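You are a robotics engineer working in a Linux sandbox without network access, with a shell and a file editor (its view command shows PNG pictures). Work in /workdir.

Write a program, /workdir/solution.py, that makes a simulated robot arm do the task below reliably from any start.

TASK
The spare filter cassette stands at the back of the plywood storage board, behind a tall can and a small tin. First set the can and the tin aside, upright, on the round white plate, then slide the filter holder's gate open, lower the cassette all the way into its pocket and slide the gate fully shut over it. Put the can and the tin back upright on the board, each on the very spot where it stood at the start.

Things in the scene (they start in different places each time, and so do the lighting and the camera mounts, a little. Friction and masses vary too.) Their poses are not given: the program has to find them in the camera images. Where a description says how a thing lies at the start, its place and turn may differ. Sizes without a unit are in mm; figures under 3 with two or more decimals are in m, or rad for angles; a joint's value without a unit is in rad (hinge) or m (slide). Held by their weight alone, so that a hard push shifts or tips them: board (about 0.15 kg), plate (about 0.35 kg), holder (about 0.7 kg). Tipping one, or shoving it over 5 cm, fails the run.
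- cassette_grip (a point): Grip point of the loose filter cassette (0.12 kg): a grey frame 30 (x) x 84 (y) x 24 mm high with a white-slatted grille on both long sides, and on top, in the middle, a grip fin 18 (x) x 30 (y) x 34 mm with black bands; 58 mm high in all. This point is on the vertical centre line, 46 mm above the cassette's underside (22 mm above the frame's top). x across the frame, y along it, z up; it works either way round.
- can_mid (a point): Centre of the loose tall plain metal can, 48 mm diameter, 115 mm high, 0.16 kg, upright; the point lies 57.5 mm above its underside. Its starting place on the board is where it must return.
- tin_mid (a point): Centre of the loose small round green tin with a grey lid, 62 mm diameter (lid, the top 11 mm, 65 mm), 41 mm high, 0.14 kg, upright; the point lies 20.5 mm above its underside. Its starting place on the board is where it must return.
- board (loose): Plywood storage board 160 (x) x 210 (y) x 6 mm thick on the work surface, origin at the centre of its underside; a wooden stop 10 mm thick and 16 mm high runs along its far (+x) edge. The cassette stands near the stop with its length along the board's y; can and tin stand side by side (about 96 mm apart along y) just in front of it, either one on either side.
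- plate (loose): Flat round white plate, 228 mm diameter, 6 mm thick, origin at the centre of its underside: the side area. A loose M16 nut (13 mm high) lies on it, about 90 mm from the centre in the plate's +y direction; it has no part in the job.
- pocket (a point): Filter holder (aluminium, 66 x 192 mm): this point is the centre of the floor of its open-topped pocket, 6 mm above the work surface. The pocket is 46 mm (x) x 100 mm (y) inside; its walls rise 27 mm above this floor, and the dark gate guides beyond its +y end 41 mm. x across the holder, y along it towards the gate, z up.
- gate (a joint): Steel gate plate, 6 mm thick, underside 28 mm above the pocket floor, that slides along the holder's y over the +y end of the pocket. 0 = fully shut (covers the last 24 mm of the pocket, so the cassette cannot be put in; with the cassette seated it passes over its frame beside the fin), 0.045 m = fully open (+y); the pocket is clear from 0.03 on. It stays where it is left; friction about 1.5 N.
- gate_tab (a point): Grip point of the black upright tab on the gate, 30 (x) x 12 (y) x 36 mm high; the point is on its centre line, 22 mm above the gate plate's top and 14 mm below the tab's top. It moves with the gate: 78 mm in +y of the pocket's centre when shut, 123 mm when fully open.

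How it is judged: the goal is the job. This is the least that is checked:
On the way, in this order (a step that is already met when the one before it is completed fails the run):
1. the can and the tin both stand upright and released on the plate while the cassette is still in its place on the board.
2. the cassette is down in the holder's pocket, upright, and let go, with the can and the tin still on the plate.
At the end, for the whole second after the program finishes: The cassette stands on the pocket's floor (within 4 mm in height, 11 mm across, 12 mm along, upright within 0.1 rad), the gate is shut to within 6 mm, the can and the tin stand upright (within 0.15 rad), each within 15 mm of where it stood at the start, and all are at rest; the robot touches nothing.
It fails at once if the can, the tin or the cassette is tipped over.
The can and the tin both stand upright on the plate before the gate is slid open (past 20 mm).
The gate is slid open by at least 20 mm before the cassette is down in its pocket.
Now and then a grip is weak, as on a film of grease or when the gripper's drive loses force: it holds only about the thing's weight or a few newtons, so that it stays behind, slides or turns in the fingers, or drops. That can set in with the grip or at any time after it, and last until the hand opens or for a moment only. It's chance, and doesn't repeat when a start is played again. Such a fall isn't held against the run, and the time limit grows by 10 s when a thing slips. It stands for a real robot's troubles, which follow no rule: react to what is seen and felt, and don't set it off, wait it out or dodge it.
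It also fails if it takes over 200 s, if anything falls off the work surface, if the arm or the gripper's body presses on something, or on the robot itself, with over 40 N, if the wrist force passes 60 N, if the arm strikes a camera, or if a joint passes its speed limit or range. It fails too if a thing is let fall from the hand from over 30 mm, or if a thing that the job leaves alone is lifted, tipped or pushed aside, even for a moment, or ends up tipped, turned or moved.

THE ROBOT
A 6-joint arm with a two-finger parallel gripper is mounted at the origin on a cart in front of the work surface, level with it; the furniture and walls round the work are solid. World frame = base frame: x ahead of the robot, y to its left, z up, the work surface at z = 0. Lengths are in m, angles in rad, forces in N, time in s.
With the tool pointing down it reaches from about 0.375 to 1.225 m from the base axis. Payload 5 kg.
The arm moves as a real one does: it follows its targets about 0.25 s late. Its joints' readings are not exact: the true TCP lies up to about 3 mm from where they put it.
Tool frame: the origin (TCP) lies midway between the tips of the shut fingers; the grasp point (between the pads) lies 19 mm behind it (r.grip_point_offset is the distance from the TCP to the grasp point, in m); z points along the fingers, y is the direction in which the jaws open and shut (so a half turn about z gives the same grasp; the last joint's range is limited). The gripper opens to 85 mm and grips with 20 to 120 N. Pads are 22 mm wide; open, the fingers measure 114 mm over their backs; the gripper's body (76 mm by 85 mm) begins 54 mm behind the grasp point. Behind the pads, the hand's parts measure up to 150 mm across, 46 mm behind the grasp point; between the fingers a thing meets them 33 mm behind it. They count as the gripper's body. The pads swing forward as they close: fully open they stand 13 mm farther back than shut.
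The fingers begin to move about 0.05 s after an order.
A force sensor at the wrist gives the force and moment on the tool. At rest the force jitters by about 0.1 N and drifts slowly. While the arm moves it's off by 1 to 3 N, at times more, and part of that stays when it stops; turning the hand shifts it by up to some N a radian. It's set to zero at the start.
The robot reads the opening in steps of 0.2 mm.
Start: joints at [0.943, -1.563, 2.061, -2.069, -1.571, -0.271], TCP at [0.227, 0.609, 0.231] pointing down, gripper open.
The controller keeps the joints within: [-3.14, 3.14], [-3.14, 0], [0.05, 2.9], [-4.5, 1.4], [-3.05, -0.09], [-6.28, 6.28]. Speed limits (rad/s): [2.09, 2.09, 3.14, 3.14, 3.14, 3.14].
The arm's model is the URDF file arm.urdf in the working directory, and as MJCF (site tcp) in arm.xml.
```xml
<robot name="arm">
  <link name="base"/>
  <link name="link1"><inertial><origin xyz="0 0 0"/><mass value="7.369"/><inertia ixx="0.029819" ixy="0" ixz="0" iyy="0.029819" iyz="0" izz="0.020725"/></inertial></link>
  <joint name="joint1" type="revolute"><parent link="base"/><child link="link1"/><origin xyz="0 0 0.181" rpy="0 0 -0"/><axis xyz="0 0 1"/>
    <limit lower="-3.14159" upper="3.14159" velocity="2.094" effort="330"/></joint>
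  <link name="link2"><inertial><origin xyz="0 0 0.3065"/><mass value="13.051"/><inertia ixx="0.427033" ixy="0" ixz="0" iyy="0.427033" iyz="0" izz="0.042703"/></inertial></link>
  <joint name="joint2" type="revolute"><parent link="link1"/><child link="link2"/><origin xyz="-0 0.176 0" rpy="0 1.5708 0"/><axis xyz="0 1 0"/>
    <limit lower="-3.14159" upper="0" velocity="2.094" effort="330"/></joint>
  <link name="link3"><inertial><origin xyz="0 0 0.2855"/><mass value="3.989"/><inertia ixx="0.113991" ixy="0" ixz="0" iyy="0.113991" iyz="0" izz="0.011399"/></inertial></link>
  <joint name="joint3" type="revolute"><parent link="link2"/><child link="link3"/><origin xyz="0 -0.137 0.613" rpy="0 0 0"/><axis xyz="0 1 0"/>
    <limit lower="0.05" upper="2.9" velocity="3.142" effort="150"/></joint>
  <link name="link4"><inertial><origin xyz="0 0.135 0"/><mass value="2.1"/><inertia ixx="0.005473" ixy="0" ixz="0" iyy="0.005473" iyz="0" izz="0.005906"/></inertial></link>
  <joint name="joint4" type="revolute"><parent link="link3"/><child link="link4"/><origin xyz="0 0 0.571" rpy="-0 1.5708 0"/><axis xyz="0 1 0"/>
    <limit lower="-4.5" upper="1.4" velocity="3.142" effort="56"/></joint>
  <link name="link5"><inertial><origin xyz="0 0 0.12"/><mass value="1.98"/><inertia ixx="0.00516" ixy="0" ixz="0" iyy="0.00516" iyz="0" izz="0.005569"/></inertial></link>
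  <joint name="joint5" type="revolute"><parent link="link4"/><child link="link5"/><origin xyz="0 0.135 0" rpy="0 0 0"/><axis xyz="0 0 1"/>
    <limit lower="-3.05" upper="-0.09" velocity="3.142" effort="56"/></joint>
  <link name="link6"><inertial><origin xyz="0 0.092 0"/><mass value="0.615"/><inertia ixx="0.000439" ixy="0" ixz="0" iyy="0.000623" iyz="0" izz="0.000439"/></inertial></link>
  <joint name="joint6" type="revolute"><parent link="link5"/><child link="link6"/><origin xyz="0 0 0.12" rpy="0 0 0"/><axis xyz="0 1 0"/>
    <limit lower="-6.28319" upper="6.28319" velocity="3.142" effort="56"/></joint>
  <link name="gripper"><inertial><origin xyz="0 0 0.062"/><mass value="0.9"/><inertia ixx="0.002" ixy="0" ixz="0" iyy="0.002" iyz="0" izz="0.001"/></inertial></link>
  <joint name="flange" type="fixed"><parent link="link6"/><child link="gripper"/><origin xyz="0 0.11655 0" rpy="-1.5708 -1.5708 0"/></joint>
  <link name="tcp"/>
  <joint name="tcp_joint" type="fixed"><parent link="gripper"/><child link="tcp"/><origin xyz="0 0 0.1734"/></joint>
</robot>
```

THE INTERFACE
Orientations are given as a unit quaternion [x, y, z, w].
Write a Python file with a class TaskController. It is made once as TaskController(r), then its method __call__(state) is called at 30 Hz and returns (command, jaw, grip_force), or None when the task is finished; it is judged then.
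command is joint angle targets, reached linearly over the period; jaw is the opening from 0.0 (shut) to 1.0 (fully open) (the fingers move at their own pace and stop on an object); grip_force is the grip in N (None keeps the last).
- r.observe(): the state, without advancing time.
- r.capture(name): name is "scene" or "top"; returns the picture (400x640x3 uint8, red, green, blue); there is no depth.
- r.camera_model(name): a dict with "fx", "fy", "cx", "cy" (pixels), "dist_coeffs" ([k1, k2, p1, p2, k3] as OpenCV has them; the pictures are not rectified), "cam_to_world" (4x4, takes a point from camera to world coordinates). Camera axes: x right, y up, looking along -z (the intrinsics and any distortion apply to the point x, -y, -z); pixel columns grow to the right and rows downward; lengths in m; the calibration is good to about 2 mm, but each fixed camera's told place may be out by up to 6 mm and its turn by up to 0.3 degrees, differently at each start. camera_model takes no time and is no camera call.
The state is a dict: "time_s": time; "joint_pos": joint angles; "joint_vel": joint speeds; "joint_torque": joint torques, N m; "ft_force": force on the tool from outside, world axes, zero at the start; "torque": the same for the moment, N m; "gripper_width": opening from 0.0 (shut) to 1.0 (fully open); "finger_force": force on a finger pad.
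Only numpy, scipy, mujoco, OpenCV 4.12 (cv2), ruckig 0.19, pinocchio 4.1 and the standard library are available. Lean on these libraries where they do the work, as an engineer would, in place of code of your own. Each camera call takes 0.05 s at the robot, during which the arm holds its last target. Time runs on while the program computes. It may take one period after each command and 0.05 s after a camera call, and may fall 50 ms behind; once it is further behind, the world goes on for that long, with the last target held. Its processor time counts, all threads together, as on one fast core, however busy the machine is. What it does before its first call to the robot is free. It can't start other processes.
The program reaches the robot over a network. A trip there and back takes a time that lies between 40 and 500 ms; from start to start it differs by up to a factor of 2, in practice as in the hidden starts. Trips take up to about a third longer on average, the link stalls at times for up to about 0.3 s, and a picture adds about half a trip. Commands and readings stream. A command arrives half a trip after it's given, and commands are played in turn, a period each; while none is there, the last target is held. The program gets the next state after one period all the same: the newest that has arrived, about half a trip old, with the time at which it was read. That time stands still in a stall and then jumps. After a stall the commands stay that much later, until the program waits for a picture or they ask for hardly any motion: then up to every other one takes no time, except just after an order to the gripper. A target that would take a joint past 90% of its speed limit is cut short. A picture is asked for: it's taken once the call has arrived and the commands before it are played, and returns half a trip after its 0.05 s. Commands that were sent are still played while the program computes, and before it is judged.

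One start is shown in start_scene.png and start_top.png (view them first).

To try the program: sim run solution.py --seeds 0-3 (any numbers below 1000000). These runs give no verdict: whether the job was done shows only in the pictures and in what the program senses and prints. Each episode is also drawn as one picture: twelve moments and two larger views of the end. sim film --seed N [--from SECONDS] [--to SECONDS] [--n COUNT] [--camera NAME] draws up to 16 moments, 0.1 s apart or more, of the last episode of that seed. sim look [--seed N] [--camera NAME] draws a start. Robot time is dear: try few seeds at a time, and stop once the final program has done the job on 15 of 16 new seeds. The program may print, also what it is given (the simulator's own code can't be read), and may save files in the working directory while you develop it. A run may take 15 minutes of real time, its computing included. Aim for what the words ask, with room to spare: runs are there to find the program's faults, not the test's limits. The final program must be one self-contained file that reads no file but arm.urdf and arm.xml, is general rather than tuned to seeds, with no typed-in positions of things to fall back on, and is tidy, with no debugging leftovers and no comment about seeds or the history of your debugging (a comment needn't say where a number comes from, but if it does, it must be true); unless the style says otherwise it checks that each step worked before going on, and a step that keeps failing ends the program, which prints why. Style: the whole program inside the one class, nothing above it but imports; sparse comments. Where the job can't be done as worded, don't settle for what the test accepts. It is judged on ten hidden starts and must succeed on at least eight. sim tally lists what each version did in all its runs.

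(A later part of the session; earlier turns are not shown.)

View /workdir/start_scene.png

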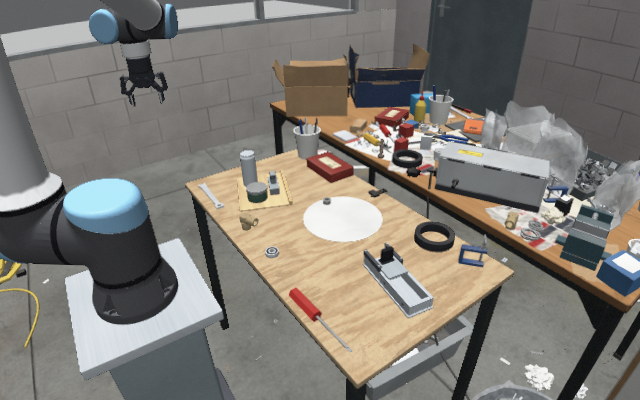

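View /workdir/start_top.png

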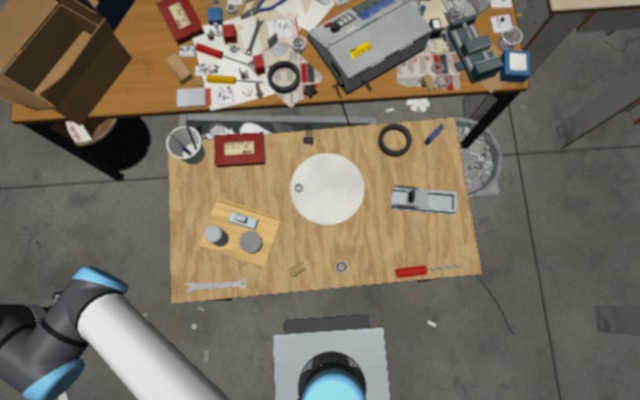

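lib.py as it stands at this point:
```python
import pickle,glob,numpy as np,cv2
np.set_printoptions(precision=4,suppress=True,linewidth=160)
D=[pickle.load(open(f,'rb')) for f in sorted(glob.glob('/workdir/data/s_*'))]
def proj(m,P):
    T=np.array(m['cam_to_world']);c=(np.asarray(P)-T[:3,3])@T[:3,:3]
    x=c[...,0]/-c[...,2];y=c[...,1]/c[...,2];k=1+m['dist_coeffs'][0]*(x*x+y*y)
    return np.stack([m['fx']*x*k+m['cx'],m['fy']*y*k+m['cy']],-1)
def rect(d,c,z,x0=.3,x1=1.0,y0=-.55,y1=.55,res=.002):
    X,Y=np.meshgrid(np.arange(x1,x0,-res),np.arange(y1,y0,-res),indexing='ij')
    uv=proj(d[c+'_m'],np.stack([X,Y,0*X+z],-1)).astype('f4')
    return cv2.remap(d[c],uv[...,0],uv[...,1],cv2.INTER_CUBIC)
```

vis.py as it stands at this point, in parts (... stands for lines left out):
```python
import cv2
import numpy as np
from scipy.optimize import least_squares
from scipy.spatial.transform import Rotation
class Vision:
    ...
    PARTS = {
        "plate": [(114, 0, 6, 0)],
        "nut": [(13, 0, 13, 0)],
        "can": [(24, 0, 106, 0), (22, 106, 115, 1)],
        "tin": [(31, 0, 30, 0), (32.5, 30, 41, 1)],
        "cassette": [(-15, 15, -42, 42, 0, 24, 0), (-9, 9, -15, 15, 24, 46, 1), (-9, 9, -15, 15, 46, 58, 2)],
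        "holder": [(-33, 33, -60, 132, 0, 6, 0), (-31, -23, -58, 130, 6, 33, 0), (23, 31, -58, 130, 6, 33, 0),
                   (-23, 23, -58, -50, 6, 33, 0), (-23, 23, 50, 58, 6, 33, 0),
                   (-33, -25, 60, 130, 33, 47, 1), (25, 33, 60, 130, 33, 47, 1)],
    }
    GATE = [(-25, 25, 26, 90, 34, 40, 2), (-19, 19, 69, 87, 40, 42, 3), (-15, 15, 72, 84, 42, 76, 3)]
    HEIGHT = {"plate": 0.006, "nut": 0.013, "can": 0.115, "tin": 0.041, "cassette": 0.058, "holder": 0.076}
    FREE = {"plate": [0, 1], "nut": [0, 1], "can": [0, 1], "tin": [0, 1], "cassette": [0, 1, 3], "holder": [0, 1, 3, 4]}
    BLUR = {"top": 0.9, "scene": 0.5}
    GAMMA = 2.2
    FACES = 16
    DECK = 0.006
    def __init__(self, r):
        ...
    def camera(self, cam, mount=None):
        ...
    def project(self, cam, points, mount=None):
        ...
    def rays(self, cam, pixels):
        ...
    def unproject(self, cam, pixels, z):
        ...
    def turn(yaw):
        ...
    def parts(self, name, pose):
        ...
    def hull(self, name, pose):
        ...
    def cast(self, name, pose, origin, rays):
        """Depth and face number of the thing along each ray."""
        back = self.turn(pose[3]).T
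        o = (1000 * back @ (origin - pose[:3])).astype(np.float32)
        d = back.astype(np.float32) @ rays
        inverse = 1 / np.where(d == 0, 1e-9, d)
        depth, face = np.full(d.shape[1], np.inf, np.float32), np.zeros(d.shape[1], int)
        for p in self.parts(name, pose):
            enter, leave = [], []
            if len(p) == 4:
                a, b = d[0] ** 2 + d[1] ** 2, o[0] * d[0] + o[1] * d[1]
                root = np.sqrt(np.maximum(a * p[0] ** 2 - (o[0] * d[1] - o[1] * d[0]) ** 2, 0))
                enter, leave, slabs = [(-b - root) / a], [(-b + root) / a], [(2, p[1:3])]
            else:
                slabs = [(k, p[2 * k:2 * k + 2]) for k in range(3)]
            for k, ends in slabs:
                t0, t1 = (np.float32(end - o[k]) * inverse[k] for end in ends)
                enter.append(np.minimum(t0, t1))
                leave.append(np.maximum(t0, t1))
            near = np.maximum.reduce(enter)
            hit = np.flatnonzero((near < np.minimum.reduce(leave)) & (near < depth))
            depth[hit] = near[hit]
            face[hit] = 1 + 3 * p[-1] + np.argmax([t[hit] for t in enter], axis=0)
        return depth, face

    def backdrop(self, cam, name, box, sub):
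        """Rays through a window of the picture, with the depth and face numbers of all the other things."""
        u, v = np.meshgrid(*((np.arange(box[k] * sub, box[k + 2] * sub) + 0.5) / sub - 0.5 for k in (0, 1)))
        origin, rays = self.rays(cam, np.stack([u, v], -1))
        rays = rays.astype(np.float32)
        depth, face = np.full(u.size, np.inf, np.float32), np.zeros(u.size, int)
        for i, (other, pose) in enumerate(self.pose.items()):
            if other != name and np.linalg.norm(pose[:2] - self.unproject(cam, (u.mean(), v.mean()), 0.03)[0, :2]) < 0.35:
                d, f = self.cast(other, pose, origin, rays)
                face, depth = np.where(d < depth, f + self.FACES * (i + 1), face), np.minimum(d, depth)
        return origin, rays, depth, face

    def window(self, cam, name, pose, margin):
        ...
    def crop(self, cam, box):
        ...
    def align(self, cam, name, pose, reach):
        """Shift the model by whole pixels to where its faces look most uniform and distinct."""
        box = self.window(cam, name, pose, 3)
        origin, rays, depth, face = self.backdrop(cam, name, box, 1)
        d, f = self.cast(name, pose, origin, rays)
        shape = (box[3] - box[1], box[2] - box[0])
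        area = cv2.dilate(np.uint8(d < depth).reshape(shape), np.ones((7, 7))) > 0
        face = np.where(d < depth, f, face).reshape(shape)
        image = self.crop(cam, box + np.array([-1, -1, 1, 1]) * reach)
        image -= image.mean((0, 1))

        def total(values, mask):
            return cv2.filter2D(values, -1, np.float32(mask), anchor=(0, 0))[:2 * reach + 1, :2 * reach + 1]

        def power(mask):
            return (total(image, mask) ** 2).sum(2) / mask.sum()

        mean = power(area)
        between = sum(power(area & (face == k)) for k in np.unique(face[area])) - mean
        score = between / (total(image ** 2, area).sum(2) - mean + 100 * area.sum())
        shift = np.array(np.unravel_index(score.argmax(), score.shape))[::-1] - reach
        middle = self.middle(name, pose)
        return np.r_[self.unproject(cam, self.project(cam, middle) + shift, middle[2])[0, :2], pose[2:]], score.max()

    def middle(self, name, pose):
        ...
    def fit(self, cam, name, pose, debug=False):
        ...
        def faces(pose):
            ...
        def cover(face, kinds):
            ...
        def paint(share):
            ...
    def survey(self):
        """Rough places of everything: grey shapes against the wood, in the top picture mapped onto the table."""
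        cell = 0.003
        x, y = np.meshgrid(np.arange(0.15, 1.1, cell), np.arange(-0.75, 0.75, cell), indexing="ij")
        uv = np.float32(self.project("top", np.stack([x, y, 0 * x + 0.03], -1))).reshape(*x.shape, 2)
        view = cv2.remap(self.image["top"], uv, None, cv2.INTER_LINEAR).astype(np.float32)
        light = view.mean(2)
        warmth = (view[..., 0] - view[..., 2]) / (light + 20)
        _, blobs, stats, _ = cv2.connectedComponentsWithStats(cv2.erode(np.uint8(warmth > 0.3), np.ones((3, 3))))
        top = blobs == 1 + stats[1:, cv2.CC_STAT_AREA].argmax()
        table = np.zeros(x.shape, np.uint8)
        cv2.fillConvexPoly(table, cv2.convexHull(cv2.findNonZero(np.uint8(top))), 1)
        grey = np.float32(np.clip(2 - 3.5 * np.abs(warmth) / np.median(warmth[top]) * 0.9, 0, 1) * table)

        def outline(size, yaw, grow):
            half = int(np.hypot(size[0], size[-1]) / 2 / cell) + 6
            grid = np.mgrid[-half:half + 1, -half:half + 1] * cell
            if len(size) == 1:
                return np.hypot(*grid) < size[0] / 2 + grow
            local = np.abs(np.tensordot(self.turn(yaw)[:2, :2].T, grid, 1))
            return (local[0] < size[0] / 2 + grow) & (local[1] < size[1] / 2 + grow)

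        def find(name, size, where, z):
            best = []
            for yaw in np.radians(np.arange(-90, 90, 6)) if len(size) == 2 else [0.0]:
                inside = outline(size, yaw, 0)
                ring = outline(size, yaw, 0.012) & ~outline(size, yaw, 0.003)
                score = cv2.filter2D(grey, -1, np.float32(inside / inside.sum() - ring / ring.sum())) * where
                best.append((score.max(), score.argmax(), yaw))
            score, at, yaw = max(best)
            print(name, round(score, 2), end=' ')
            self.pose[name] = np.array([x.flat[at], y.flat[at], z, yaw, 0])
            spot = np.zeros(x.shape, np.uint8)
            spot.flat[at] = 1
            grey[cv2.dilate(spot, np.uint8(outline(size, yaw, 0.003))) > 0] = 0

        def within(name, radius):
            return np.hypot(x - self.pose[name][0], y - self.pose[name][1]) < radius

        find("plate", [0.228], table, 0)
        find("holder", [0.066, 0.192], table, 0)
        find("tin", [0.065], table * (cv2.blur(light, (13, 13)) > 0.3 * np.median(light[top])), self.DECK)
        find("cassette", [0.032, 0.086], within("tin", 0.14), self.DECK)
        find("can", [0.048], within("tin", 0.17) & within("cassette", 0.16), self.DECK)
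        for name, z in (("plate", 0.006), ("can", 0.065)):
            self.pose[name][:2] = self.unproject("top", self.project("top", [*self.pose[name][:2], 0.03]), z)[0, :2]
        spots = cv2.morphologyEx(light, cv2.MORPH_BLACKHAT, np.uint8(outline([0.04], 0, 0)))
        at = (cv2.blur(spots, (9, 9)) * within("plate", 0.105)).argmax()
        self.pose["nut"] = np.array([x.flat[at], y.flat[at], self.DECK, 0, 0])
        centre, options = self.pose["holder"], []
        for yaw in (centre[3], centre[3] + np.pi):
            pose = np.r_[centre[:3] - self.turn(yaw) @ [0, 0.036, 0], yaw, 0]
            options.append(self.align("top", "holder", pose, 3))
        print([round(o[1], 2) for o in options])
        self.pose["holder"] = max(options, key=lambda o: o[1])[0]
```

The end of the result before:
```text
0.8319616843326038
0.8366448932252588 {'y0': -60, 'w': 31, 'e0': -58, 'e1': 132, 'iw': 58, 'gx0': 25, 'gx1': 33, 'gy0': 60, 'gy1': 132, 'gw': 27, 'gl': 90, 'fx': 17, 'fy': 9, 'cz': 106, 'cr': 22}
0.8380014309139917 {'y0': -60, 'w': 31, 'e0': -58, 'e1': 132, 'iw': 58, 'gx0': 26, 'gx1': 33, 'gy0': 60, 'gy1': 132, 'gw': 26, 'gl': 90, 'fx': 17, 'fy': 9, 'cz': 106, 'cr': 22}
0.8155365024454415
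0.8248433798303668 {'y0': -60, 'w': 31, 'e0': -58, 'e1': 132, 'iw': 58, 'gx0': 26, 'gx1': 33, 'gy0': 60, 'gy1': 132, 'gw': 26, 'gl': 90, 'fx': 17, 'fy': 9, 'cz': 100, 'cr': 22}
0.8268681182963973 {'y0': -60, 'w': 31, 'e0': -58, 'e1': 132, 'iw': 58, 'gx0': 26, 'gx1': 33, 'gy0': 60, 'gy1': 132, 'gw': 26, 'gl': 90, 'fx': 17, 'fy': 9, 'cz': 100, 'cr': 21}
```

```bash
cd /workdir; cat > solution.py <<'E'
import cv2
import mujoco
import numpy as np
from ruckig import InputParameter, Ruckig, Trajectory
from scipy.ndimage import gaussian_filter1d, map_coordinates
from scipy.optimize import least_squares
from scipy.spatial.transform import Rotation


class TaskController:
    """Fits the filter cassette, checking each step by touch and in both cameras.

    A thing's pose is (x, y, z of its underside, yaw, gate travel).
    The hand points down; its pose is (x, y, z of the TCP, heading of the jaws).
    """

    class Failure(Exception):
        pass

    # In mm: boxes (x0, x1, y0, y1, z0, z1, paint) and cylinders (radius, z0, z1, paint).
    PARTS = {
        "plate": [(114, 0, 6, 0)],
        "nut": [(13, 0, 13, 0)],
        "can": [(24, 0, 101, 0), (23, 101, 108, 1), (21, 108, 115, 2)],
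        "tin": [(31, 0, 30, 0), (32.5, 30, 41, 1)],
        "cassette": [(-15, 15, -42, 42, 0, 24, 0), (-9, 9, -15, 15, 24, 46, 1), (-9, 9, -15, 15, 46, 58, 2)],
        "holder": [(-33, 33, -60, 132, 0, 6, 0), (-31, -23, -58, 131, 6, 33, 0), (23, 31, -58, 131, 6, 33, 0),
                   (-23, 23, -58, -50, 6, 33, 0), (-23, 23, 50, 58, 6, 33, 0),
                   (-33, -26, 60, 132, 33, 47, 1), (26, 33, 60, 132, 33, 47, 1)],
    }
    GATE = [(-26, 26, 26, 90, 34, 40, 2), (-17, 17, 69, 87, 40, 42, 3), (-15, 15, 72, 84, 42, 76, 3)]
    FACES = 16
    MIDDLE = {"plate": 0.005, "nut": 0.007, "can": 0.065, "tin": 0.025, "cassette": 0.025, "holder": 0.025}
    FREE = {"cassette": [0, 1, 3], "holder": [0, 1, 3, 4]}
    BLUR = {"top": 0.9, "scene": 0.5}

    # Width in the jaws, opening before and after, TCP above the underside, carrying clearance, footprint radius.
    GRASP = {
        "can": (0.048, 0.085, 0.074, 0.052, 0.024),
        "tin": (0.065, 0.085, 0.012, 0.042, 0.033),
        "cassette": (0.018, 0.050, 0.032, 0.036, 0.045),
    }
    DECK = 0.006
    RIM = 0.033
    TRAVEL = 0.17
    STROKE = 0.085
    GRIP = 22.0
    PERIOD = 1 / 30
    TRIES = 4

    def __init__(self, r):
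        cv2.setNumThreads(1)
        self.model = mujoco.MjModel.from_xml_path("arm.xml")
        self.data = mujoco.MjData(self.model)
        self.r = r
        self.lens = {cam: r.camera_model(cam) for cam in self.BLUR}
        self.mount = {cam: np.zeros(6) for cam in self.BLUR}
        self.image, self.earlier = {}, {}
        self.pose, self.latest = {}, {}
        self.sightings, self.handovers = [], []
        self.opening = self.STROKE
        self.steps = self.job()

    def __call__(self, state):
        self.state = state
        try:
            next(self.steps)
        except StopIteration:
            return None
        except self.Failure as why:
            self.say(f"giving up: {why}")
            return None
        return self.joints.copy(), self.opening / self.STROKE, self.GRIP

    def say(self, text):
        print(f"{self.state['time_s']:6.1f} s  {text}")

    # ---- The job

    def job(self):
        self.joints = np.array(self.state["joint_pos"], float)
        self.hand = self.felt_hand()
        self.park = self.hand.copy()
        self.first_look()
        start = dict(self.latest)
        slots = self.plate_slots()
        for name in ("can", "tin"):
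            yield from self.bring(name, "on the plate", lambda: slots[name], 0.012)
        yield from self.set_gate(opened=True)
        yield from self.bring("cassette", "in the pocket", self.pocket, 0.011)
        yield from self.set_gate(opened=False)
        for name in ("tin", "can"):
            yield from self.bring(name, "back on its spot", lambda: start[name]["pose"], 0.006)
        for name, goal in (("tin", start["tin"]["pose"]), ("cassette", self.pocket())):
            if not self.observe(name, self.pose[name], 3) or self.miss(name, goal) > 0.012:
                raise self.Failure(f"the {name} is no longer in its place")
        self.say("job done")

    def plate_slots(self):
        plate = self.pose["plate"][:2]
        away = plate - self.pose["nut"][:2]
        away /= np.linalg.norm(away)
        across = np.array([-away[1], away[0]])
        if across @ (self.pose["can"][:2] - self.pose["tin"][:2]) < 0:
            across = -across
        return {name: np.r_[plate + 0.012 * away + side * across, self.DECK, 0, 0]
                for name, side in (("can", 0.068), ("tin", -0.058))}

    def pocket(self):
        return np.r_[self.pose["holder"][:2], self.DECK, self.pose["holder"][3], 0]

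    def miss(self, name, goal):
        return np.linalg.norm(self.pose[name][:3] - goal[:3])

    def bring(self, name, where, goal, tolerance):
        for _ in range(self.TRIES):
            handover = yield from self.transfer(name, goal())
            left = np.r_[self.released[:2], self.pose[name][2:3], self.released[3], 0]
            yield from self.look()
            if name == "cassette":
                self.expect("holder")
            if handover and self.observe(name, np.r_[left[:2], self.DECK, left[3:]], 4):
                self.handovers.append((handover, (self.latest[name], self.released)))
                self.adjust()
            else:
                self.search(name, left)
            if self.miss(name, goal()) < tolerance:
                self.say(f"{name} {where}, {1000 * self.miss(name, goal()):.1f} mm from the aim")
                return
            self.say(f"{name} is {1000 * self.miss(name, goal()):.0f} mm from where it belongs")
        raise self.Failure(f"could not get the {name} {where}")

    def transfer(self, name, goal):
        """One pick and place. Gives the sighting and the hand pose of the pick, or None if it went wrong."""
        width, opening, height, _, _ = self.GRASP[name]
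        source = self.pose[name]
        # Round things are turned a quarter on the way, so that the jaws fix both axes for the calibration.
        first = self.heading(name, source, 0.0 if name == "can" else np.pi / 2, self.hand[3])
        second = self.heading(name, goal, first + np.pi / 2, first)
        pick, place = np.r_[source[:2], source[2] + height, first], np.r_[goal[:2], goal[2] + height, second]
        self.released = pick
        if not (yield from self.grasp(name, pick, width, opening, source[2] + self.top(name))):
            return None
        handover = self.latest[name], self.felt_hand()
        held = self.width()

        def lost():
            return self.width() < held - 0.008

        for aim in (place, pick):
            if (yield from self.carry(name, aim, lost)):
                short = yield from self.lower(aim[2], lost)
            self.released = self.felt_hand()
            if lost():
                self.say(f"the {name} slipped out of the fingers")
                yield from self.rise()
                return None
            if name != "cassette" or aim is pick or short < 0.018:
                break
            self.say(f"the cassette stops {1000 * short:.0f} mm short of the floor; taking it back")
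        if short > 0.005:
            self.say(f"the {name} had slid {1000 * short:.0f} mm in the fingers")
        yield from self.release(opening)
        return handover if short < 0.005 else None

    def grasp(self, name, pose, width, opening, top):
        self.opening = opening
        yield from self.swing(np.r_[pose[:2], self.TRAVEL, pose[3]])
        yield from self.line(np.r_[pose[:2], top + 0.012, pose[3]], 0.25)
        yield from self.settle()
        if (yield from self.line(pose, 0.035, self.pushback([0, 0, 1], 7))):
            self.say(f"the fingers met something on the way down to the {name}")
            yield from self.rise()
            return False
        yield from self.settle()
        self.opening = 0.0
        yield from self.until(lambda: self.state["finger_force"] > self.GRIP / 2 or self.width() < width / 2, 2.0)
        yield from self.pause(0.3)
        if abs(self.width() - width) > 0.005 or self.state["finger_force"] < self.GRIP / 3:
            self.say(f"poor grip on the {name}: {1000 * self.width():.0f} mm, {self.state['finger_force']:.0f} N")
            yield from self.release(opening)
            return False
        return True

    def carry(self, name, aim, lost):
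        path = self.route(name, aim)
        yield from self.line(path[0], 0.08, lost)
        yield from self.settle()
        if not lost():
            yield from self.follow(path, 0.18, 0.4, lost)
            yield from self.settle()
        return not lost()

    def lower(self, z, lost):
        """Go down until the load is borne; gives how far above z that was."""
        borne = self.pushback([0, 0, 1], 4)
        for depth, speed in ((0.006, 0.025), (-0.005, 0.008)):
            if (yield from self.line(np.r_[self.hand[:2], z + depth, self.hand[3]], speed, lambda: borne() or lost())):
                break
        else:
            yield from self.until(borne, 0.4)
        touch = self.felt_hand()[2]
        yield from self.line(np.r_[self.hand[:2], touch, self.hand[3]], 0.05)
        yield from self.settle()
        return touch - z

    def release(self, opening):
        self.opening = opening
        if not (yield from self.until(lambda: self.width() > opening - 0.004, 2.5)):
            raise self.Failure("the hand does not open")
        yield from self.rise()

    def set_gate(self, opened):
        word, travel = ("open", 0.041) if opened else ("shut", -0.003)
        for _ in range(self.TRIES):
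            holder = self.pose["holder"]
            along = self.turn(holder[3])[:, 1]
            heading = self.nearest(holder[3] + np.pi / 2, self.hand[3])

            def tab(at):
                return np.r_[holder[:2] + (0.078 + at) * along[:2], 0.052, heading]

            if (yield from self.grasp("gate tab", tab(np.clip(holder[4], 0.003, 0.042)), 0.012, 0.040, 0.076)):
                blocked = self.pushback(-along if opened else along, 7)
                if not (yield from self.line(tab(travel if opened else 0.005), 0.03, blocked)):
                    yield from self.line(tab(travel), 0.01, blocked)
                    yield from self.until(blocked, 0.4)
                if blocked():
                    yield from self.line(np.r_[self.felt_hand()[:2], self.hand[2:]], 0.03)
                yield from self.settle()
                yield from self.release(0.040)
            yield from self.look()
            self.expect("holder")
            gap = self.pose["holder"][4]
            if gap > 0.035 if opened else gap < 0.003:
                self.say(f"gate {word} at {1000 * gap:.1f} mm")
                if opened:
                    self.expect("cassette")
                return
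            self.say(f"gate is not {word}: {1000 * gap:.1f} mm")
        raise self.Failure(f"could not slide the gate {word}")

    # ---- Clearances

    def gaps(self, name, points):
        """Level distance from the points to each part of the other things, and the height of those parts."""
        gaps, tops = [], []
        for other, pose in self.pose.items():
            local = 1000 * (points - pose[:2]) @ self.turn(pose[3])[:2, :2]
            for p in self.parts(other, pose) if other != name else []:
                if len(p) == 4:
                    gaps.append(np.linalg.norm(local, axis=-1) - p[0])
                else:
                    gaps.append(np.linalg.norm(local - local.clip((p[0], p[2]), (p[1], p[3])), axis=-1))
                tops.append(pose[2] + p[-2] / 1000)
        return np.stack(gaps, -1) / 1000, np.array(tops)

    def heading(self, name, pose, liked, now):
        if name == "cassette":
            return self.nearest(pose[3], now)
        options = liked + np.radians(np.arange(-90, 90, 10))
        axes = np.stack([np.cos(options), np.sin(options)], -1)
        room = np.full(len(options), 0.02)
        for out, radius, above in ((0.05, 0.014, 0.0), (0.058, 0.022, 0.035), (0.01, 0.045, 0.06)):
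            gaps, tops = self.gaps(name, pose[:2] + np.stack([out * axes, -out * axes]))
            gaps[..., tops < pose[2] + self.GRASP[name][2] + above - 0.004] = 1
            room = np.minimum(room, gaps.min((0, 2)) - radius)
        return self.nearest(options[np.argmax(room - 0.002 * np.abs(options - liked))], now)

    def route(self, name, aim):
        """A low path for the load that keeps, where it can, to bare parts of the table."""
        _, _, height, clearance, radius = self.GRASP[name]
        s = np.linspace(0, 1, 80)[:, None]
        span = aim[:2] - self.hand[:2]
        side = np.array([-span[1], span[0]])
        bends = np.linspace(-0.6, 0.6, 13)
        bulge = np.array([3 * s * (1 - s) * (a * (1 - s) + b * s) for a in bends for b in bends])
        xy = self.hand[:2] + s * span + bulge * side
        gaps, tops = self.gaps(name, xy)
        z = np.full(xy.shape[:2], self.DECK + height + clearance)
        for reach, lift in ((radius + 0.012, height + clearance - 0.005), (0.06, 0.015), (0.09, -0.02)):
            z = np.maximum(z, np.where(gaps < reach, tops + lift, 0).max(-1))
        steps = np.linalg.norm(np.gradient(xy, axis=1), axis=-1)
        bare = map_coordinates(self.bare, np.moveaxis((xy - self.corner) / self.cell, -1, 0), order=1)
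        cost = 1 + 40 * (z - z.min()) + 150 * np.maximum(0.09 - bare, 0)
        cost += 30 * (np.where(tops > 0.015, gaps, 1).min(-1) - radius - 0.04).clip(max=0) ** 2 / 0.04
        cost += 1000 * np.maximum(0.41 - np.linalg.norm(xy, axis=-1), 0)
        best = (cost * steps).sum(1).argmin()
        run = np.cumsum(steps[best])
        z = np.maximum(z[best], np.where(s[:, 0] == 0, self.hand[2] + clearance, 0))
        z = (z - 0.6 * np.maximum(np.abs(run - run[:, None]) - 0.02, 0)).max(1)
        heading = self.hand[3] + (aim[3] - self.hand[3]) * (s ** 2 * (3 - 2 * s))
        return np.column_stack([xy[best], gaussian_filter1d(z, 2, mode="nearest"), heading])

    # ---- Motion

    @staticmethod
    def turn(yaw):
        c, s = np.cos(yaw), np.sin(yaw)
        return np.array([[c, -s, 0], [s, c, 0], [0, 0, 1]])

    @staticmethod
    def nearest(heading, to):
        return to + (heading - to + np.pi / 2) % np.pi - np.pi / 2

    def forward(self, joints):
        self.data.qpos[:] = joints
        mujoco.mj_kinematics(self.model, self.data)
        site = self.data.site("tcp")
        return site.xpos.copy(), site.xmat.reshape(3, 3).copy()

    def felt_hand(self):
        place, axes = self.forward(self.state["joint_pos"])
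        return np.r_[place, np.arctan2(axes[1, 1], axes[0, 1])]

    def width(self):
        return self.state["gripper_width"] * self.STROKE

    def command(self, hand):
        wanted = self.turn(hand[3]) @ [[0, 1, 0], [1, 0, 0], [0, 0, -1]]
        joints, jacobian = self.joints.copy(), np.zeros((6, 6))
        for _ in range(10):
            place, axes = self.forward(joints)
            error = np.r_[hand[:3] - place, Rotation.from_matrix(wanted @ axes.T).as_rotvec()]
            if np.abs(error).max() < 1e-5:
                self.joints, self.hand = joints, hand
                return
            mujoco.mj_comPos(self.model, self.data)
            mujoco.mj_jacSite(self.model, self.data, jacobian[:3], jacobian[3:], self.model.site("tcp").id)
            joints += np.linalg.solve(jacobian, error)
        raise self.Failure(f"the hand cannot reach {hand[:3].round(3)}")

    def follow(self, path, speed, acceleration, stop=None):
        """Run along a path of hand poses; true if stop() cut it short."""
        weights = [1, 1, 1, speed / 1.6]
        run = np.r_[0, np.cumsum(np.linalg.norm(np.diff(path, axis=0) * weights, axis=1))]
        limits, profile = InputParameter(1), Trajectory(1)
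        limits.current_position, limits.target_position = [0.0], [run[-1]]
        limits.max_velocity, limits.max_acceleration, limits.max_jerk = [speed], [acceleration], [8 * acceleration]
        Ruckig(1).calculate(limits, profile)
        for t in np.arange(0, profile.duration, self.PERIOD) + self.PERIOD:
            if stop and stop():
                return True
            at = profile.at_time(min(t, profile.duration))[0][0]
            self.command(np.array([np.interp(at, run, column) for column in path.T]))
            yield
        return False

    def line(self, goal, speed, stop=None):
        return (yield from self.follow(np.array([self.hand, goal]), speed, 1.0, stop))

    def rise(self):
        yield from self.line(np.r_[self.hand[:2], max(self.TRAVEL, self.hand[2]), self.hand[3]], 0.25)

    def swing(self, goal):
        ends = [(np.hypot(*p[:2]), np.arctan2(p[1], p[0]), p[2], p[3]) for p in (self.hand, goal)]
        radius, angle, z, heading = np.linspace(*ends, 200).T
        yield from self.follow(np.column_stack([radius * np.cos(angle), radius * np.sin(angle), z, heading]), 0.65, 1.5)

    def until(self, done, patience):
        end = self.state["time_s"] + patience
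        while not done():
            if self.state["time_s"] > end:
                return False
            yield
        return True

    def pause(self, seconds):
        yield from self.until(lambda: False, seconds)

    def settle(self):
        yield from self.until(lambda: np.abs(self.state["joint_pos"] - self.joints).max() < 0.0008
                              and np.abs(self.state["joint_vel"]).max() < 0.01, 1.5)

    def pushback(self, direction, limit):
        zero = np.array(self.state["ft_force"])
        return lambda: (self.state["ft_force"] - zero) @ direction > limit

    # ---- Cameras

    def camera(self, cam, mount=None):
        lens = self.lens[cam]
        mount = self.mount[cam] if mount is None else mount
        told = np.asarray(lens["cam_to_world"])
        axes = cv2.Rodrigues(mount[3:])[0] @ told[:3, :3] * [1, -1, -1]
        matrix = np.array([[lens["fx"], 0, lens["cx"]], [0, lens["fy"], lens["cy"]], [0, 0, 1]])
        return told[:3, 3] + mount[:3], axes, matrix, np.asarray(lens["dist_coeffs"], float)

    def project(self, cam, points, mount=None):
        origin, axes, matrix, distortion = self.camera(cam, mount)
        local = (np.reshape(points, (-1, 3)) - origin) @ axes
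        return cv2.projectPoints(local, np.zeros(3), np.zeros(3), matrix, distortion)[0].reshape(-1, 2)

    def rays(self, cam, pixels):
        origin, axes, matrix, distortion = self.camera(cam)
        xy = cv2.undistortPoints(np.reshape(pixels, (-1, 1, 2)).astype(float), matrix, distortion).reshape(-1, 2)
        return origin, axes @ np.vstack([xy.T, np.ones(len(xy))])

    def unproject(self, cam, pixel, z):
        origin, ray = self.rays(cam, pixel)
        return origin[:2] + ray[:2, 0] * (z - origin[2]) / ray[2, 0]

    def pixel(self, cam, name, pose):
        return self.project(cam, pose[:3] + [0, 0, self.MIDDLE[name]])[0]

    def placed(self, cam, name, pixel, pose):
        return np.r_[self.unproject(cam, pixel, pose[2] + self.MIDDLE[name]), pose[2:]]

    def capture(self):
        self.earlier, self.image = self.image, {cam: self.r.capture(cam) for cam in self.BLUR}

    def look(self):
        self.opening = self.STROKE
        yield from self.swing(self.park)
        self.capture()

    # ---- Models of the things, matched to the pictures

    def parts(self, name, pose):
        slide = 1000 * pose[4]
        gate = [(x0, x1, y0 + slide, y1 + slide, *rest) for x0, x1, y0, y1, *rest in self.GATE]
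        return self.PARTS[name] + (gate if name == "holder" else [])

    def top(self, name):
        return self.PARTS[name][-1][-2] / 1000

    def outline(self, cam, name, pose):
        points = []
        for p in self.parts(name, pose):
            if len(p) == 4:
                points += [(p[0] * np.cos(a), p[0] * np.sin(a), z) for a in np.arange(16) * np.pi / 8 for z in p[1:3]]
            else:
                points += [(x, y, z) for x in p[0:2] for y in p[2:4] for z in p[4:6]]
        return self.project(cam, np.array(points) @ self.turn(pose[3]).T / 1000 + pose[:3])

    def window(self, cam, name, pose, margin):
        outline = self.outline(cam, name, pose)
        return np.r_[np.floor(outline.min(0)) - margin, np.ceil(outline.max(0)) + margin + 1].astype(int)

    def crop(self, cam, box):
        """A window of the picture in linear light, as brightness and two colour differences."""
        image = self.image[cam]
        rows, cols = (np.arange(box[k], box[k + 2]).clip(0, image.shape[1 - k] - 1) for k in (1, 0))
        linear = 255 * (image[np.ix_(rows, cols)] / 255) ** 2.2
        return np.float32(linear @ [[0.2, 0.7, -0.35], [0.2, 0, 0.7], [0.2, -0.7, -0.35]])

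    def cast(self, name, pose, origin, rays):
        """Depth and face number of the thing along each ray."""
        back = self.turn(pose[3]).T
        o, d = np.float32(1000 * back @ (origin - pose[:3])), np.float32(back) @ rays
        inverse = 1 / np.where(d == 0, 1e-9, d)
        depth, face = np.full(d.shape[1], np.inf, np.float32), np.zeros(d.shape[1], int)
        for p in self.parts(name, pose):
            if len(p) == 4:
                a, b = d[0] ** 2 + d[1] ** 2, o[0] * d[0] + o[1] * d[1]
                root = np.sqrt(np.maximum(a * p[0] ** 2 - (o[0] * d[1] - o[1] * d[0]) ** 2, 0))
                enter, leave, slabs = [(-b - root) / a], [(-b + root) / a], [(2, p[1:3])]
            else:
                enter, leave, slabs = [], [], [(k, p[2 * k:2 * k + 2]) for k in range(3)]
            for k, ends in slabs:
                t0, t1 = (np.float32(end - o[k]) * inverse[k] for end in ends)
                enter.append(np.minimum(t0, t1))
                leave.append(np.maximum(t0, t1))
            near = np.maximum.reduce(enter)
            hit = np.flatnonzero((near < np.minimum.reduce(leave)) & (near < depth))
            depth[hit] = near[hit]
            face[hit] = 1 + 3 * p[-1] + np.argmax([t[hit] for t in enter], axis=0)
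        return depth, face

    def backdrop(self, cam, name, box, sub):
        """Rays through a window of the picture, with the depth and face numbers of all the other things."""
        u, v = np.meshgrid(*((np.arange(box[k] * sub, box[k + 2] * sub) + 0.5) / sub - 0.5 for k in (0, 1)))
        origin, rays = self.rays(cam, np.stack([u, v], -1))
        rays = np.float32(rays)
        depth, face = np.full(u.size, np.inf, np.float32), np.zeros(u.size, int)
        for i, (other, pose) in enumerate(self.pose.items()):
            extent = self.window(cam, other, pose, 0)
            if other != name and (extent[:2] < box[2:]).all() and (extent[2:] > box[:2]).all():
                d, f = self.cast(other, pose, origin, rays)
                face, depth = np.where(d < depth, f + self.FACES * (i + 1), face), np.minimum(d, depth)
        return origin, rays, depth, face

    def align(self, cam, name, pose, reach):
        """Shift the model by whole pixels to where its faces look most uniform and distinct."""
        box = self.window(cam, name, pose, 3)
        origin, rays, depth, face = self.backdrop(cam, name, box, 1)
        d, f = self.cast(name, pose, origin, rays)
        shape = (box[3] - box[1], box[2] - box[0])
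        area = cv2.dilate(np.uint8(np.isfinite(d)).reshape(shape), np.ones((7, 7))) > 0
        face = np.where(d < depth, f, face).reshape(shape)
        image = self.crop(cam, box + np.array([-1, -1, 1, 1]) * reach)
        image -= image.mean((0, 1))

        def total(values, mask):
            return cv2.filter2D(values, -1, np.float32(mask), anchor=(0, 0))[:2 * reach + 1, :2 * reach + 1]

        def power(mask):
            return (total(image, mask) ** 2).sum(2) / mask.sum()

        mean = power(area)
        between = sum(power(area & (face == k)) for k in np.unique(face[area])) - mean
        score = between / (total(image ** 2, area).sum(2) - mean + 100 * area.sum())
        shift = np.array(np.unravel_index(score.argmax(), score.shape))[::-1] - reach
        return score.max(), self.placed(cam, name, self.pixel(cam, name, pose) + shift, pose)

    def fit(self, cam, name, pose):
        """Refine a pose. Also gives the share of the local contrast explained and the share of the thing in view."""
        sub, free, steps = 3, self.FREE.get(name, [0, 1]), np.array([0.001, 0.001, 0, 0.015, 0.0015])
        pose, box = pose.copy(), self.window(cam, name, pose, 6)
        image = self.crop(cam, box)
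        rows, cols = image.shape[:2]
        origin, rays, depth, behind = self.backdrop(cam, name, box, sub)
        mask = np.zeros((rows, cols), np.uint8)
        cv2.fillConvexPoly(mask, cv2.convexHull(np.int32(np.round(self.outline(cam, name, pose) - box[:2]))), 1)
        area = cv2.dilate(mask, cv2.getStructuringElement(cv2.MORPH_ELLIPSE, (9, 9))) > 0
        near = np.flatnonzero(area.repeat(sub, 0).repeat(sub, 1))
        rays, depth, image = rays[:, near], depth[near], image[area]
        owner = np.arange(rows * cols).reshape(rows, cols).repeat(sub, 0).repeat(sub, 1).ravel()
        ramp = np.argwhere(area) / [rows, cols] - 0.5

        def faces(pose):
            d, f = self.cast(name, pose, origin, rays)
            face = behind.copy()
            face[near[d < depth]] = f[d < depth]
            return face

        def cover(face, kinds):
            count = len(kinds)
            index = owner * count + np.searchsorted(kinds, face).clip(max=count - 1)
            share = np.float32(np.bincount(index, minlength=rows * cols * count)).reshape(rows, cols, count) / sub ** 2
            share = cv2.GaussianBlur(share, (0, 0), self.BLUR[cam])[area].reshape(-1, count)
            return np.hstack([share, ramp * share[:, :1]])

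        def paint(face):
            kinds = np.flatnonzero(np.bincount(face))
            share, weight = cover(face, kinds), 1.0
            for _ in range(3):
                weighted = share * weight
                colours = np.linalg.solve(weighted.T @ share + 1e-3 * np.eye(share.shape[1]), weighted.T @ image)
                error = image - share @ colours
                weight = 1 / (1 + (error ** 2).sum(1, keepdims=True) / 15 ** 2)
            return kinds, colours, error, np.sqrt(weight)

        for _ in range(8):
            kinds, colours, error, weight = paint(faces(pose))
            changes = [cover(faces(pose + step), kinds) - cover(faces(pose - step), kinds) for step in np.diag(steps)[free]]
            slopes = np.array([(change @ colours * weight / 2).ravel() for change in changes])
            move = np.linalg.solve(slopes @ slopes.T + 100 * np.eye(len(free)), slopes @ (error * weight).ravel())
            pose[free] += np.clip(1.3 * move, -3, 3) * steps[free]
            if np.abs(move).max() < 0.1:
                break
        match = 1 - np.linalg.norm(error, axis=1).sum() / np.linalg.norm(paint(behind)[2], axis=1).sum()
        d = self.cast(name, pose, origin, rays)[0]
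        return pose, match, (d < depth).sum() / max(np.isfinite(d).sum(), 1)

    def measure(self, name, guess, reach, slack=0.008):
        """Fit the thing in both cameras; gives a score, zero if it is not standing there, and the fits."""
        guesses = [guess]
        if name == "holder":
            guesses = [np.r_[guess[:4], travel] for travel in np.arange(0, 0.046, 0.005)]
        rough = max((self.align("top", name, g, reach) for g in guesses), key=lambda option: option[0])[1]
        above, match, _ = self.fit("top", name, rough)
        rough = self.align("scene", name, above, round(slack / 0.004))[1]
        aslant, second, shown = self.fit("scene", name, rough)
        gap = np.linalg.norm(aslant[:2] - above[:2])
        if match > 0.45 and second > 0.4 and gap < slack:
            return match + second - 20 * gap, {"top": above, "scene": aslant}
        return (match if match > 0.55 and shown < 0.5 else 0), {"top": above}

    def record(self, name, fits):
        pose = np.mean(list(fits.values()), axis=0)
        pose[3] = fits["top"][3] if name == "cassette" else pose[3]
        pixels = {cam: self.pixel(cam, name, fit) for cam, fit in fits.items()}
        self.pose[name] = pose
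        self.latest[name] = {"name": name, "pose": pose, "pixels": pixels, "index": len(self.sightings)}
        self.sightings.append(self.latest[name])
        self.adjust()

    def observe(self, name, guess, reach):
        score, fits = self.measure(name, guess, reach)
        if score:
            self.record(name, fits)
        return score > 0

    def expect(self, name):
        if not self.observe(name, self.pose[name], 4):
            self.search(name, self.pose[name])

    def search(self, name, last):
        """Find a thing that went astray: near its last known place, or wherever the picture has changed."""
        change = np.abs(self.image["top"].astype(np.float32) - self.earlier["top"]).max(2)
        _, _, stats, centres = cv2.connectedComponentsWithStats(np.uint8(cv2.blur(change, (3, 3)) > 20))
        spots = [self.placed("top", name, centre, last) for centre in centres[1:][stats[1:, cv2.CC_STAT_AREA] > 40]]
        spots = sorted(spots, key=lambda spot: np.linalg.norm(spot - last))[:3]
        turns = np.radians(np.arange(-90, 90, 15)) if name == "cassette" else [0]
        best = 0, None
        for spot in [last] + spots:
            options = [self.align("top", name, spot + [0, 0, 0, turn, 0], 10) for turn in turns]
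            pixel_pose = max(options, key=lambda option: option[0])[1]
            for z in (0.0,) if name == "holder" else (self.DECK, 0.0, self.RIM):
                guess = self.placed("top", name, self.pixel("top", name, pixel_pose), np.r_[0, 0, z, pixel_pose[3:]])
                best = max(best, self.measure(name, guess, 2), key=lambda option: option[0])
            if best[0] > 1.2:
                break
        if not best[0]:
            raise self.Failure(f"the {name} is not to be seen standing upright")
        self.record(name, best[1])

    def adjust(self):
        """Solve for the camera mounts and the things' places from all sightings and from where the hand put things."""
        spread = np.repeat([0.003, 0.0025], 3)
        heights = [s["pose"][2] + self.MIDDLE[s["name"]] for s in self.sightings]
        views = {cam: [s for s in self.sightings if cam in s["pixels"]] for cam in self.BLUR}

        def errors(x):
            places = x[12:].reshape(-1, 2) / 1000
            points = np.column_stack([places, heights])
            out = []
            for cam, mount in zip(views, x[:12].reshape(2, 6)):
                seen = np.array([s["pixels"][cam] for s in views[cam]])
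                out += [*(self.project(cam, points[[s["index"] for s in views[cam]]], mount * spread) - seen).ravel() / 0.35]
            for handover in self.handovers:
                before, after = ((places[s["index"]] - hand[:2]) @ self.turn(hand[3])[:2, :2] for s, hand in handover)
                out += [after[0] / 0.001, (after[1] - before[1]) / 0.002]
            out = np.array(out)
            return np.r_[x[:12], out / (1 + (out / 3) ** 2) ** 0.25]

        start = [self.mount[cam] / spread for cam in views] + [1000 * s["pose"][:2] for s in self.sightings]
        x = least_squares(errors, np.concatenate(start), ftol=1e-4, max_nfev=10).x
        self.mount = dict(zip(views, x[:12].reshape(2, 6) * spread))
        for sighting, place in zip(self.sightings, x[12:].reshape(-1, 2) / 1000):
            sighting["pose"][:2] = place

    def first_look(self):
        for _ in range(self.TRIES):
            self.capture()
            self.survey()
            for name in self.pose:
                self.pose[name] = self.fit("top", name, self.align("top", name, self.pose[name], 5)[1])[0]
            for name in ("plate", "holder", "can", "tin", "cassette", "nut"):
                score, fits = self.measure(name, self.pose[name], 1, 0.008 if self.sightings else 0.028)
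                if not score and name != "nut":
                    break
                self.record(name, fits)
            else:
                return
        raise self.Failure(f"cannot find the {name}")

    def survey(self):
        """Rough places of everything: grey shapes against the wood, in the top picture mapped onto the table."""
        self.corner, self.cell, level = np.array([0.15, -0.75]), 0.003, 0.03
        x, y = np.mgrid[:320, :500] * self.cell + self.corner[:, None, None]
        coarse = np.stack([x, y, np.full_like(x, level)], -1)[2::5, 2::5]
        lookup = cv2.resize(np.float32(self.project("top", coarse)).reshape(*coarse.shape[:2], 2), x.shape[::-1])
        view = np.float32(cv2.remap(self.image["top"], lookup, None, cv2.INTER_LINEAR))
        light = view.mean(2)
        warmth = (view[..., 0] - view[..., 2]) / (light + 20)
        _, blobs, stats, _ = cv2.connectedComponentsWithStats(cv2.erode(np.uint8(warmth > 0.3), np.ones((3, 3))))
        wood = blobs == 1 + stats[1:, cv2.CC_STAT_AREA].argmax()
        table = np.zeros(x.shape, np.uint8)
        cv2.fillConvexPoly(table, cv2.convexHull(cv2.findNonZero(np.uint8(wood))), 1)
        grey = np.float32(np.clip(2 - 3.2 * np.abs(warmth) / np.median(warmth[wood]), 0, 1) * table)
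        bare = wood & (view[..., 1] > 0.6 * view[..., 0])
        self.pose = {}

        def shape(size, yaw, grow):
            half = int(np.hypot(size[0], size[-1]) / 2 / self.cell) + 6
            grid = np.mgrid[-half:half + 1, -half:half + 1] * self.cell
            if len(size) == 1:
                return np.hypot(*grid) < size[0] / 2 + grow
            local = np.abs(np.tensordot(self.turn(yaw)[:2, :2].T, grid, 1))
            return (local[0] < size[0] / 2 + grow) & (local[1] < size[1] / 2 + grow)

        def find(name, size, where, z):
            options = []
            for yaw in np.radians(np.arange(-90, 90, 6)) if len(size) == 2 else [0.0]:
                inside, ring = shape(size, yaw, 0), shape(size, yaw, 0.012) & ~shape(size, yaw, 0.003)
                score = cv2.filter2D(grey, -1, np.float32(inside / inside.sum() - ring / ring.sum())) * where
                options.append((score.max(), score.argmax(), yaw))
            _, at, yaw = max(options)
            self.pose[name] = np.array([x.flat[at], y.flat[at], z, yaw, 0])
            spot = np.zeros(x.shape, np.float32)
            spot.flat[at] = 1
            grey[cv2.filter2D(spot, -1, np.float32(shape(size, yaw, 0.003))) > 0.5] = 0
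            bare[cv2.filter2D(spot, -1, np.float32(shape(size, yaw, 0.018))) > 0.5] = True

        def within(name, radius):
            return np.hypot(x - self.pose[name][0], y - self.pose[name][1]) < radius

        find("plate", [0.228], table, 0)
        find("holder", [0.066, 0.192], table, 0)
        find("tin", [0.065], table, self.DECK)
        find("cassette", [0.032, 0.086], within("tin", 0.14), self.DECK)
        find("can", [0.048], within("tin", 0.17) & within("cassette", 0.16), self.DECK)
        bare |= within("can", 0.07)
        self.bare = cv2.distanceTransform(cv2.medianBlur(np.uint8(bare), 5), cv2.DIST_L2, 5) * self.cell
        dark = cv2.morphologyEx(light, cv2.MORPH_BLACKHAT, np.ones((13, 13)))
        at = (cv2.blur(dark, (9, 9)) * within("plate", 0.105)).argmax()
        self.pose["nut"] = np.array([x.flat[at], y.flat[at], self.DECK, 0, 0])
        for name, pose in self.pose.items():
            self.pose[name] = self.placed("top", name, self.project("top", [*pose[:2], level]), pose)
        centre = self.pose["holder"]
        ways = [np.r_[centre[:3] - self.turn(yaw) @ [0, 0.036, 0], yaw, 0] for yaw in (centre[3], centre[3] + np.pi)]
        self.pose["holder"] = max((self.align("top", "holder", way, 3) for way in ways), key=lambda option: option[0])[1]
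E
sed -i 's/pixel_pose/rough/g' solution.py
cat > t4.py <<'E'
from lib import *
from solution import TaskController as T
import time,sys
class R:
    def __init__(s,d): s.d=d
    def camera_model(s,c): return s.d[c+'_m']
    def capture(s,c): return s.d[c]
def run(d):
    v=T(R(d)); t=time.process_time(); v.state=d['st']; v.first_look()
    res=[ (v.project(c,s['pose'][:3]+[0,0,v.MIDDLE[s['name']]])[0]-s['pixels'][c]) for s in v.sightings for c in s['pixels']]
    print('%.1fs'%(time.process_time()-t),[len(s['pixels']) for s in v.sightings],'res %.2f'%np.abs(res).max(),(v.mount['top']*1e3).round(1),(v.mount['scene']*1e3).round(1),'gate %.1f'%(v.pose['holder'][4]*1e3),'nut %.0f'%(1e3*np.linalg.norm(v.pose['nut'][:2]-v.pose['plate'][:2])))
    im=rect(d,'top',0,x0=.2,x1=.85).copy(); px=lambda p:np.int32(np.stack([(.55-p[...,1])/.002,(.85-p[...,0])/.002],-1))
    sl=v.plate_slots(); home={n:v.pose[n].copy() for n in sl}
    for k,(n,g) in enumerate([('can',sl['can']),('tin',sl['tin']),('cassette',v.pocket()),('tin',home['tin']),('can',home['can'])]):
        s=v.pose[n];h=v.GRASP[n][2]
        f=v.heading(n,s,0 if n=='can' else np.pi/2,0);se=v.heading(n,g,f+np.pi/2,f)
        v.hand=np.r_[s[:2],s[2]+h,f];t=time.process_time();p=v.route(n,np.r_[g[:2],g[2]+h,se])
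        print('    ',n,np.degrees([f,se]).round(),((p[[0,-1],2]-h)*1e3).round(),round((p[:,2].max()-h)*1e3),'%.2fs'%(time.process_time()-t),end='')
        cv2.polylines(im,[px(p)],False,[(255,0,0),(0,160,0),(0,0,255),(0,255,255),(255,0,255)][k],1)
        v.pose[n]=g.copy()
        v.pose['holder'][4]=.041*(k==1)
    print()
    return im[...,::-1]
if __name__=='__main__':
    im=[run(d) for d in D[-12:]]
    cv2.imwrite('/tmp/top.png',np.vstack([np.hstack(im[i*3:i*3+3]) for i in range(4)]))
E
OMP_NUM_THREADS=1 python t4.py
```

View /tmp/top.png

```text
Traceback (most recent call last):
  File "/workdir/t4.py", line 25, in <module>
    im=[run(d) for d in D[-12:]]
        ~~~^^^
  File "/workdir/t4.py", line 9, in run
    v=T(R(d)); t=time.process_time(); v.state=d['st']; v.first_look()
                                                       ~~~~~~~~~~~~^^
  File "/workdir/solution.py", line 647, in first_look
    raise self.Failure(f"cannot find the {name}")
solution.TaskController.Failure: cannot find the can
```

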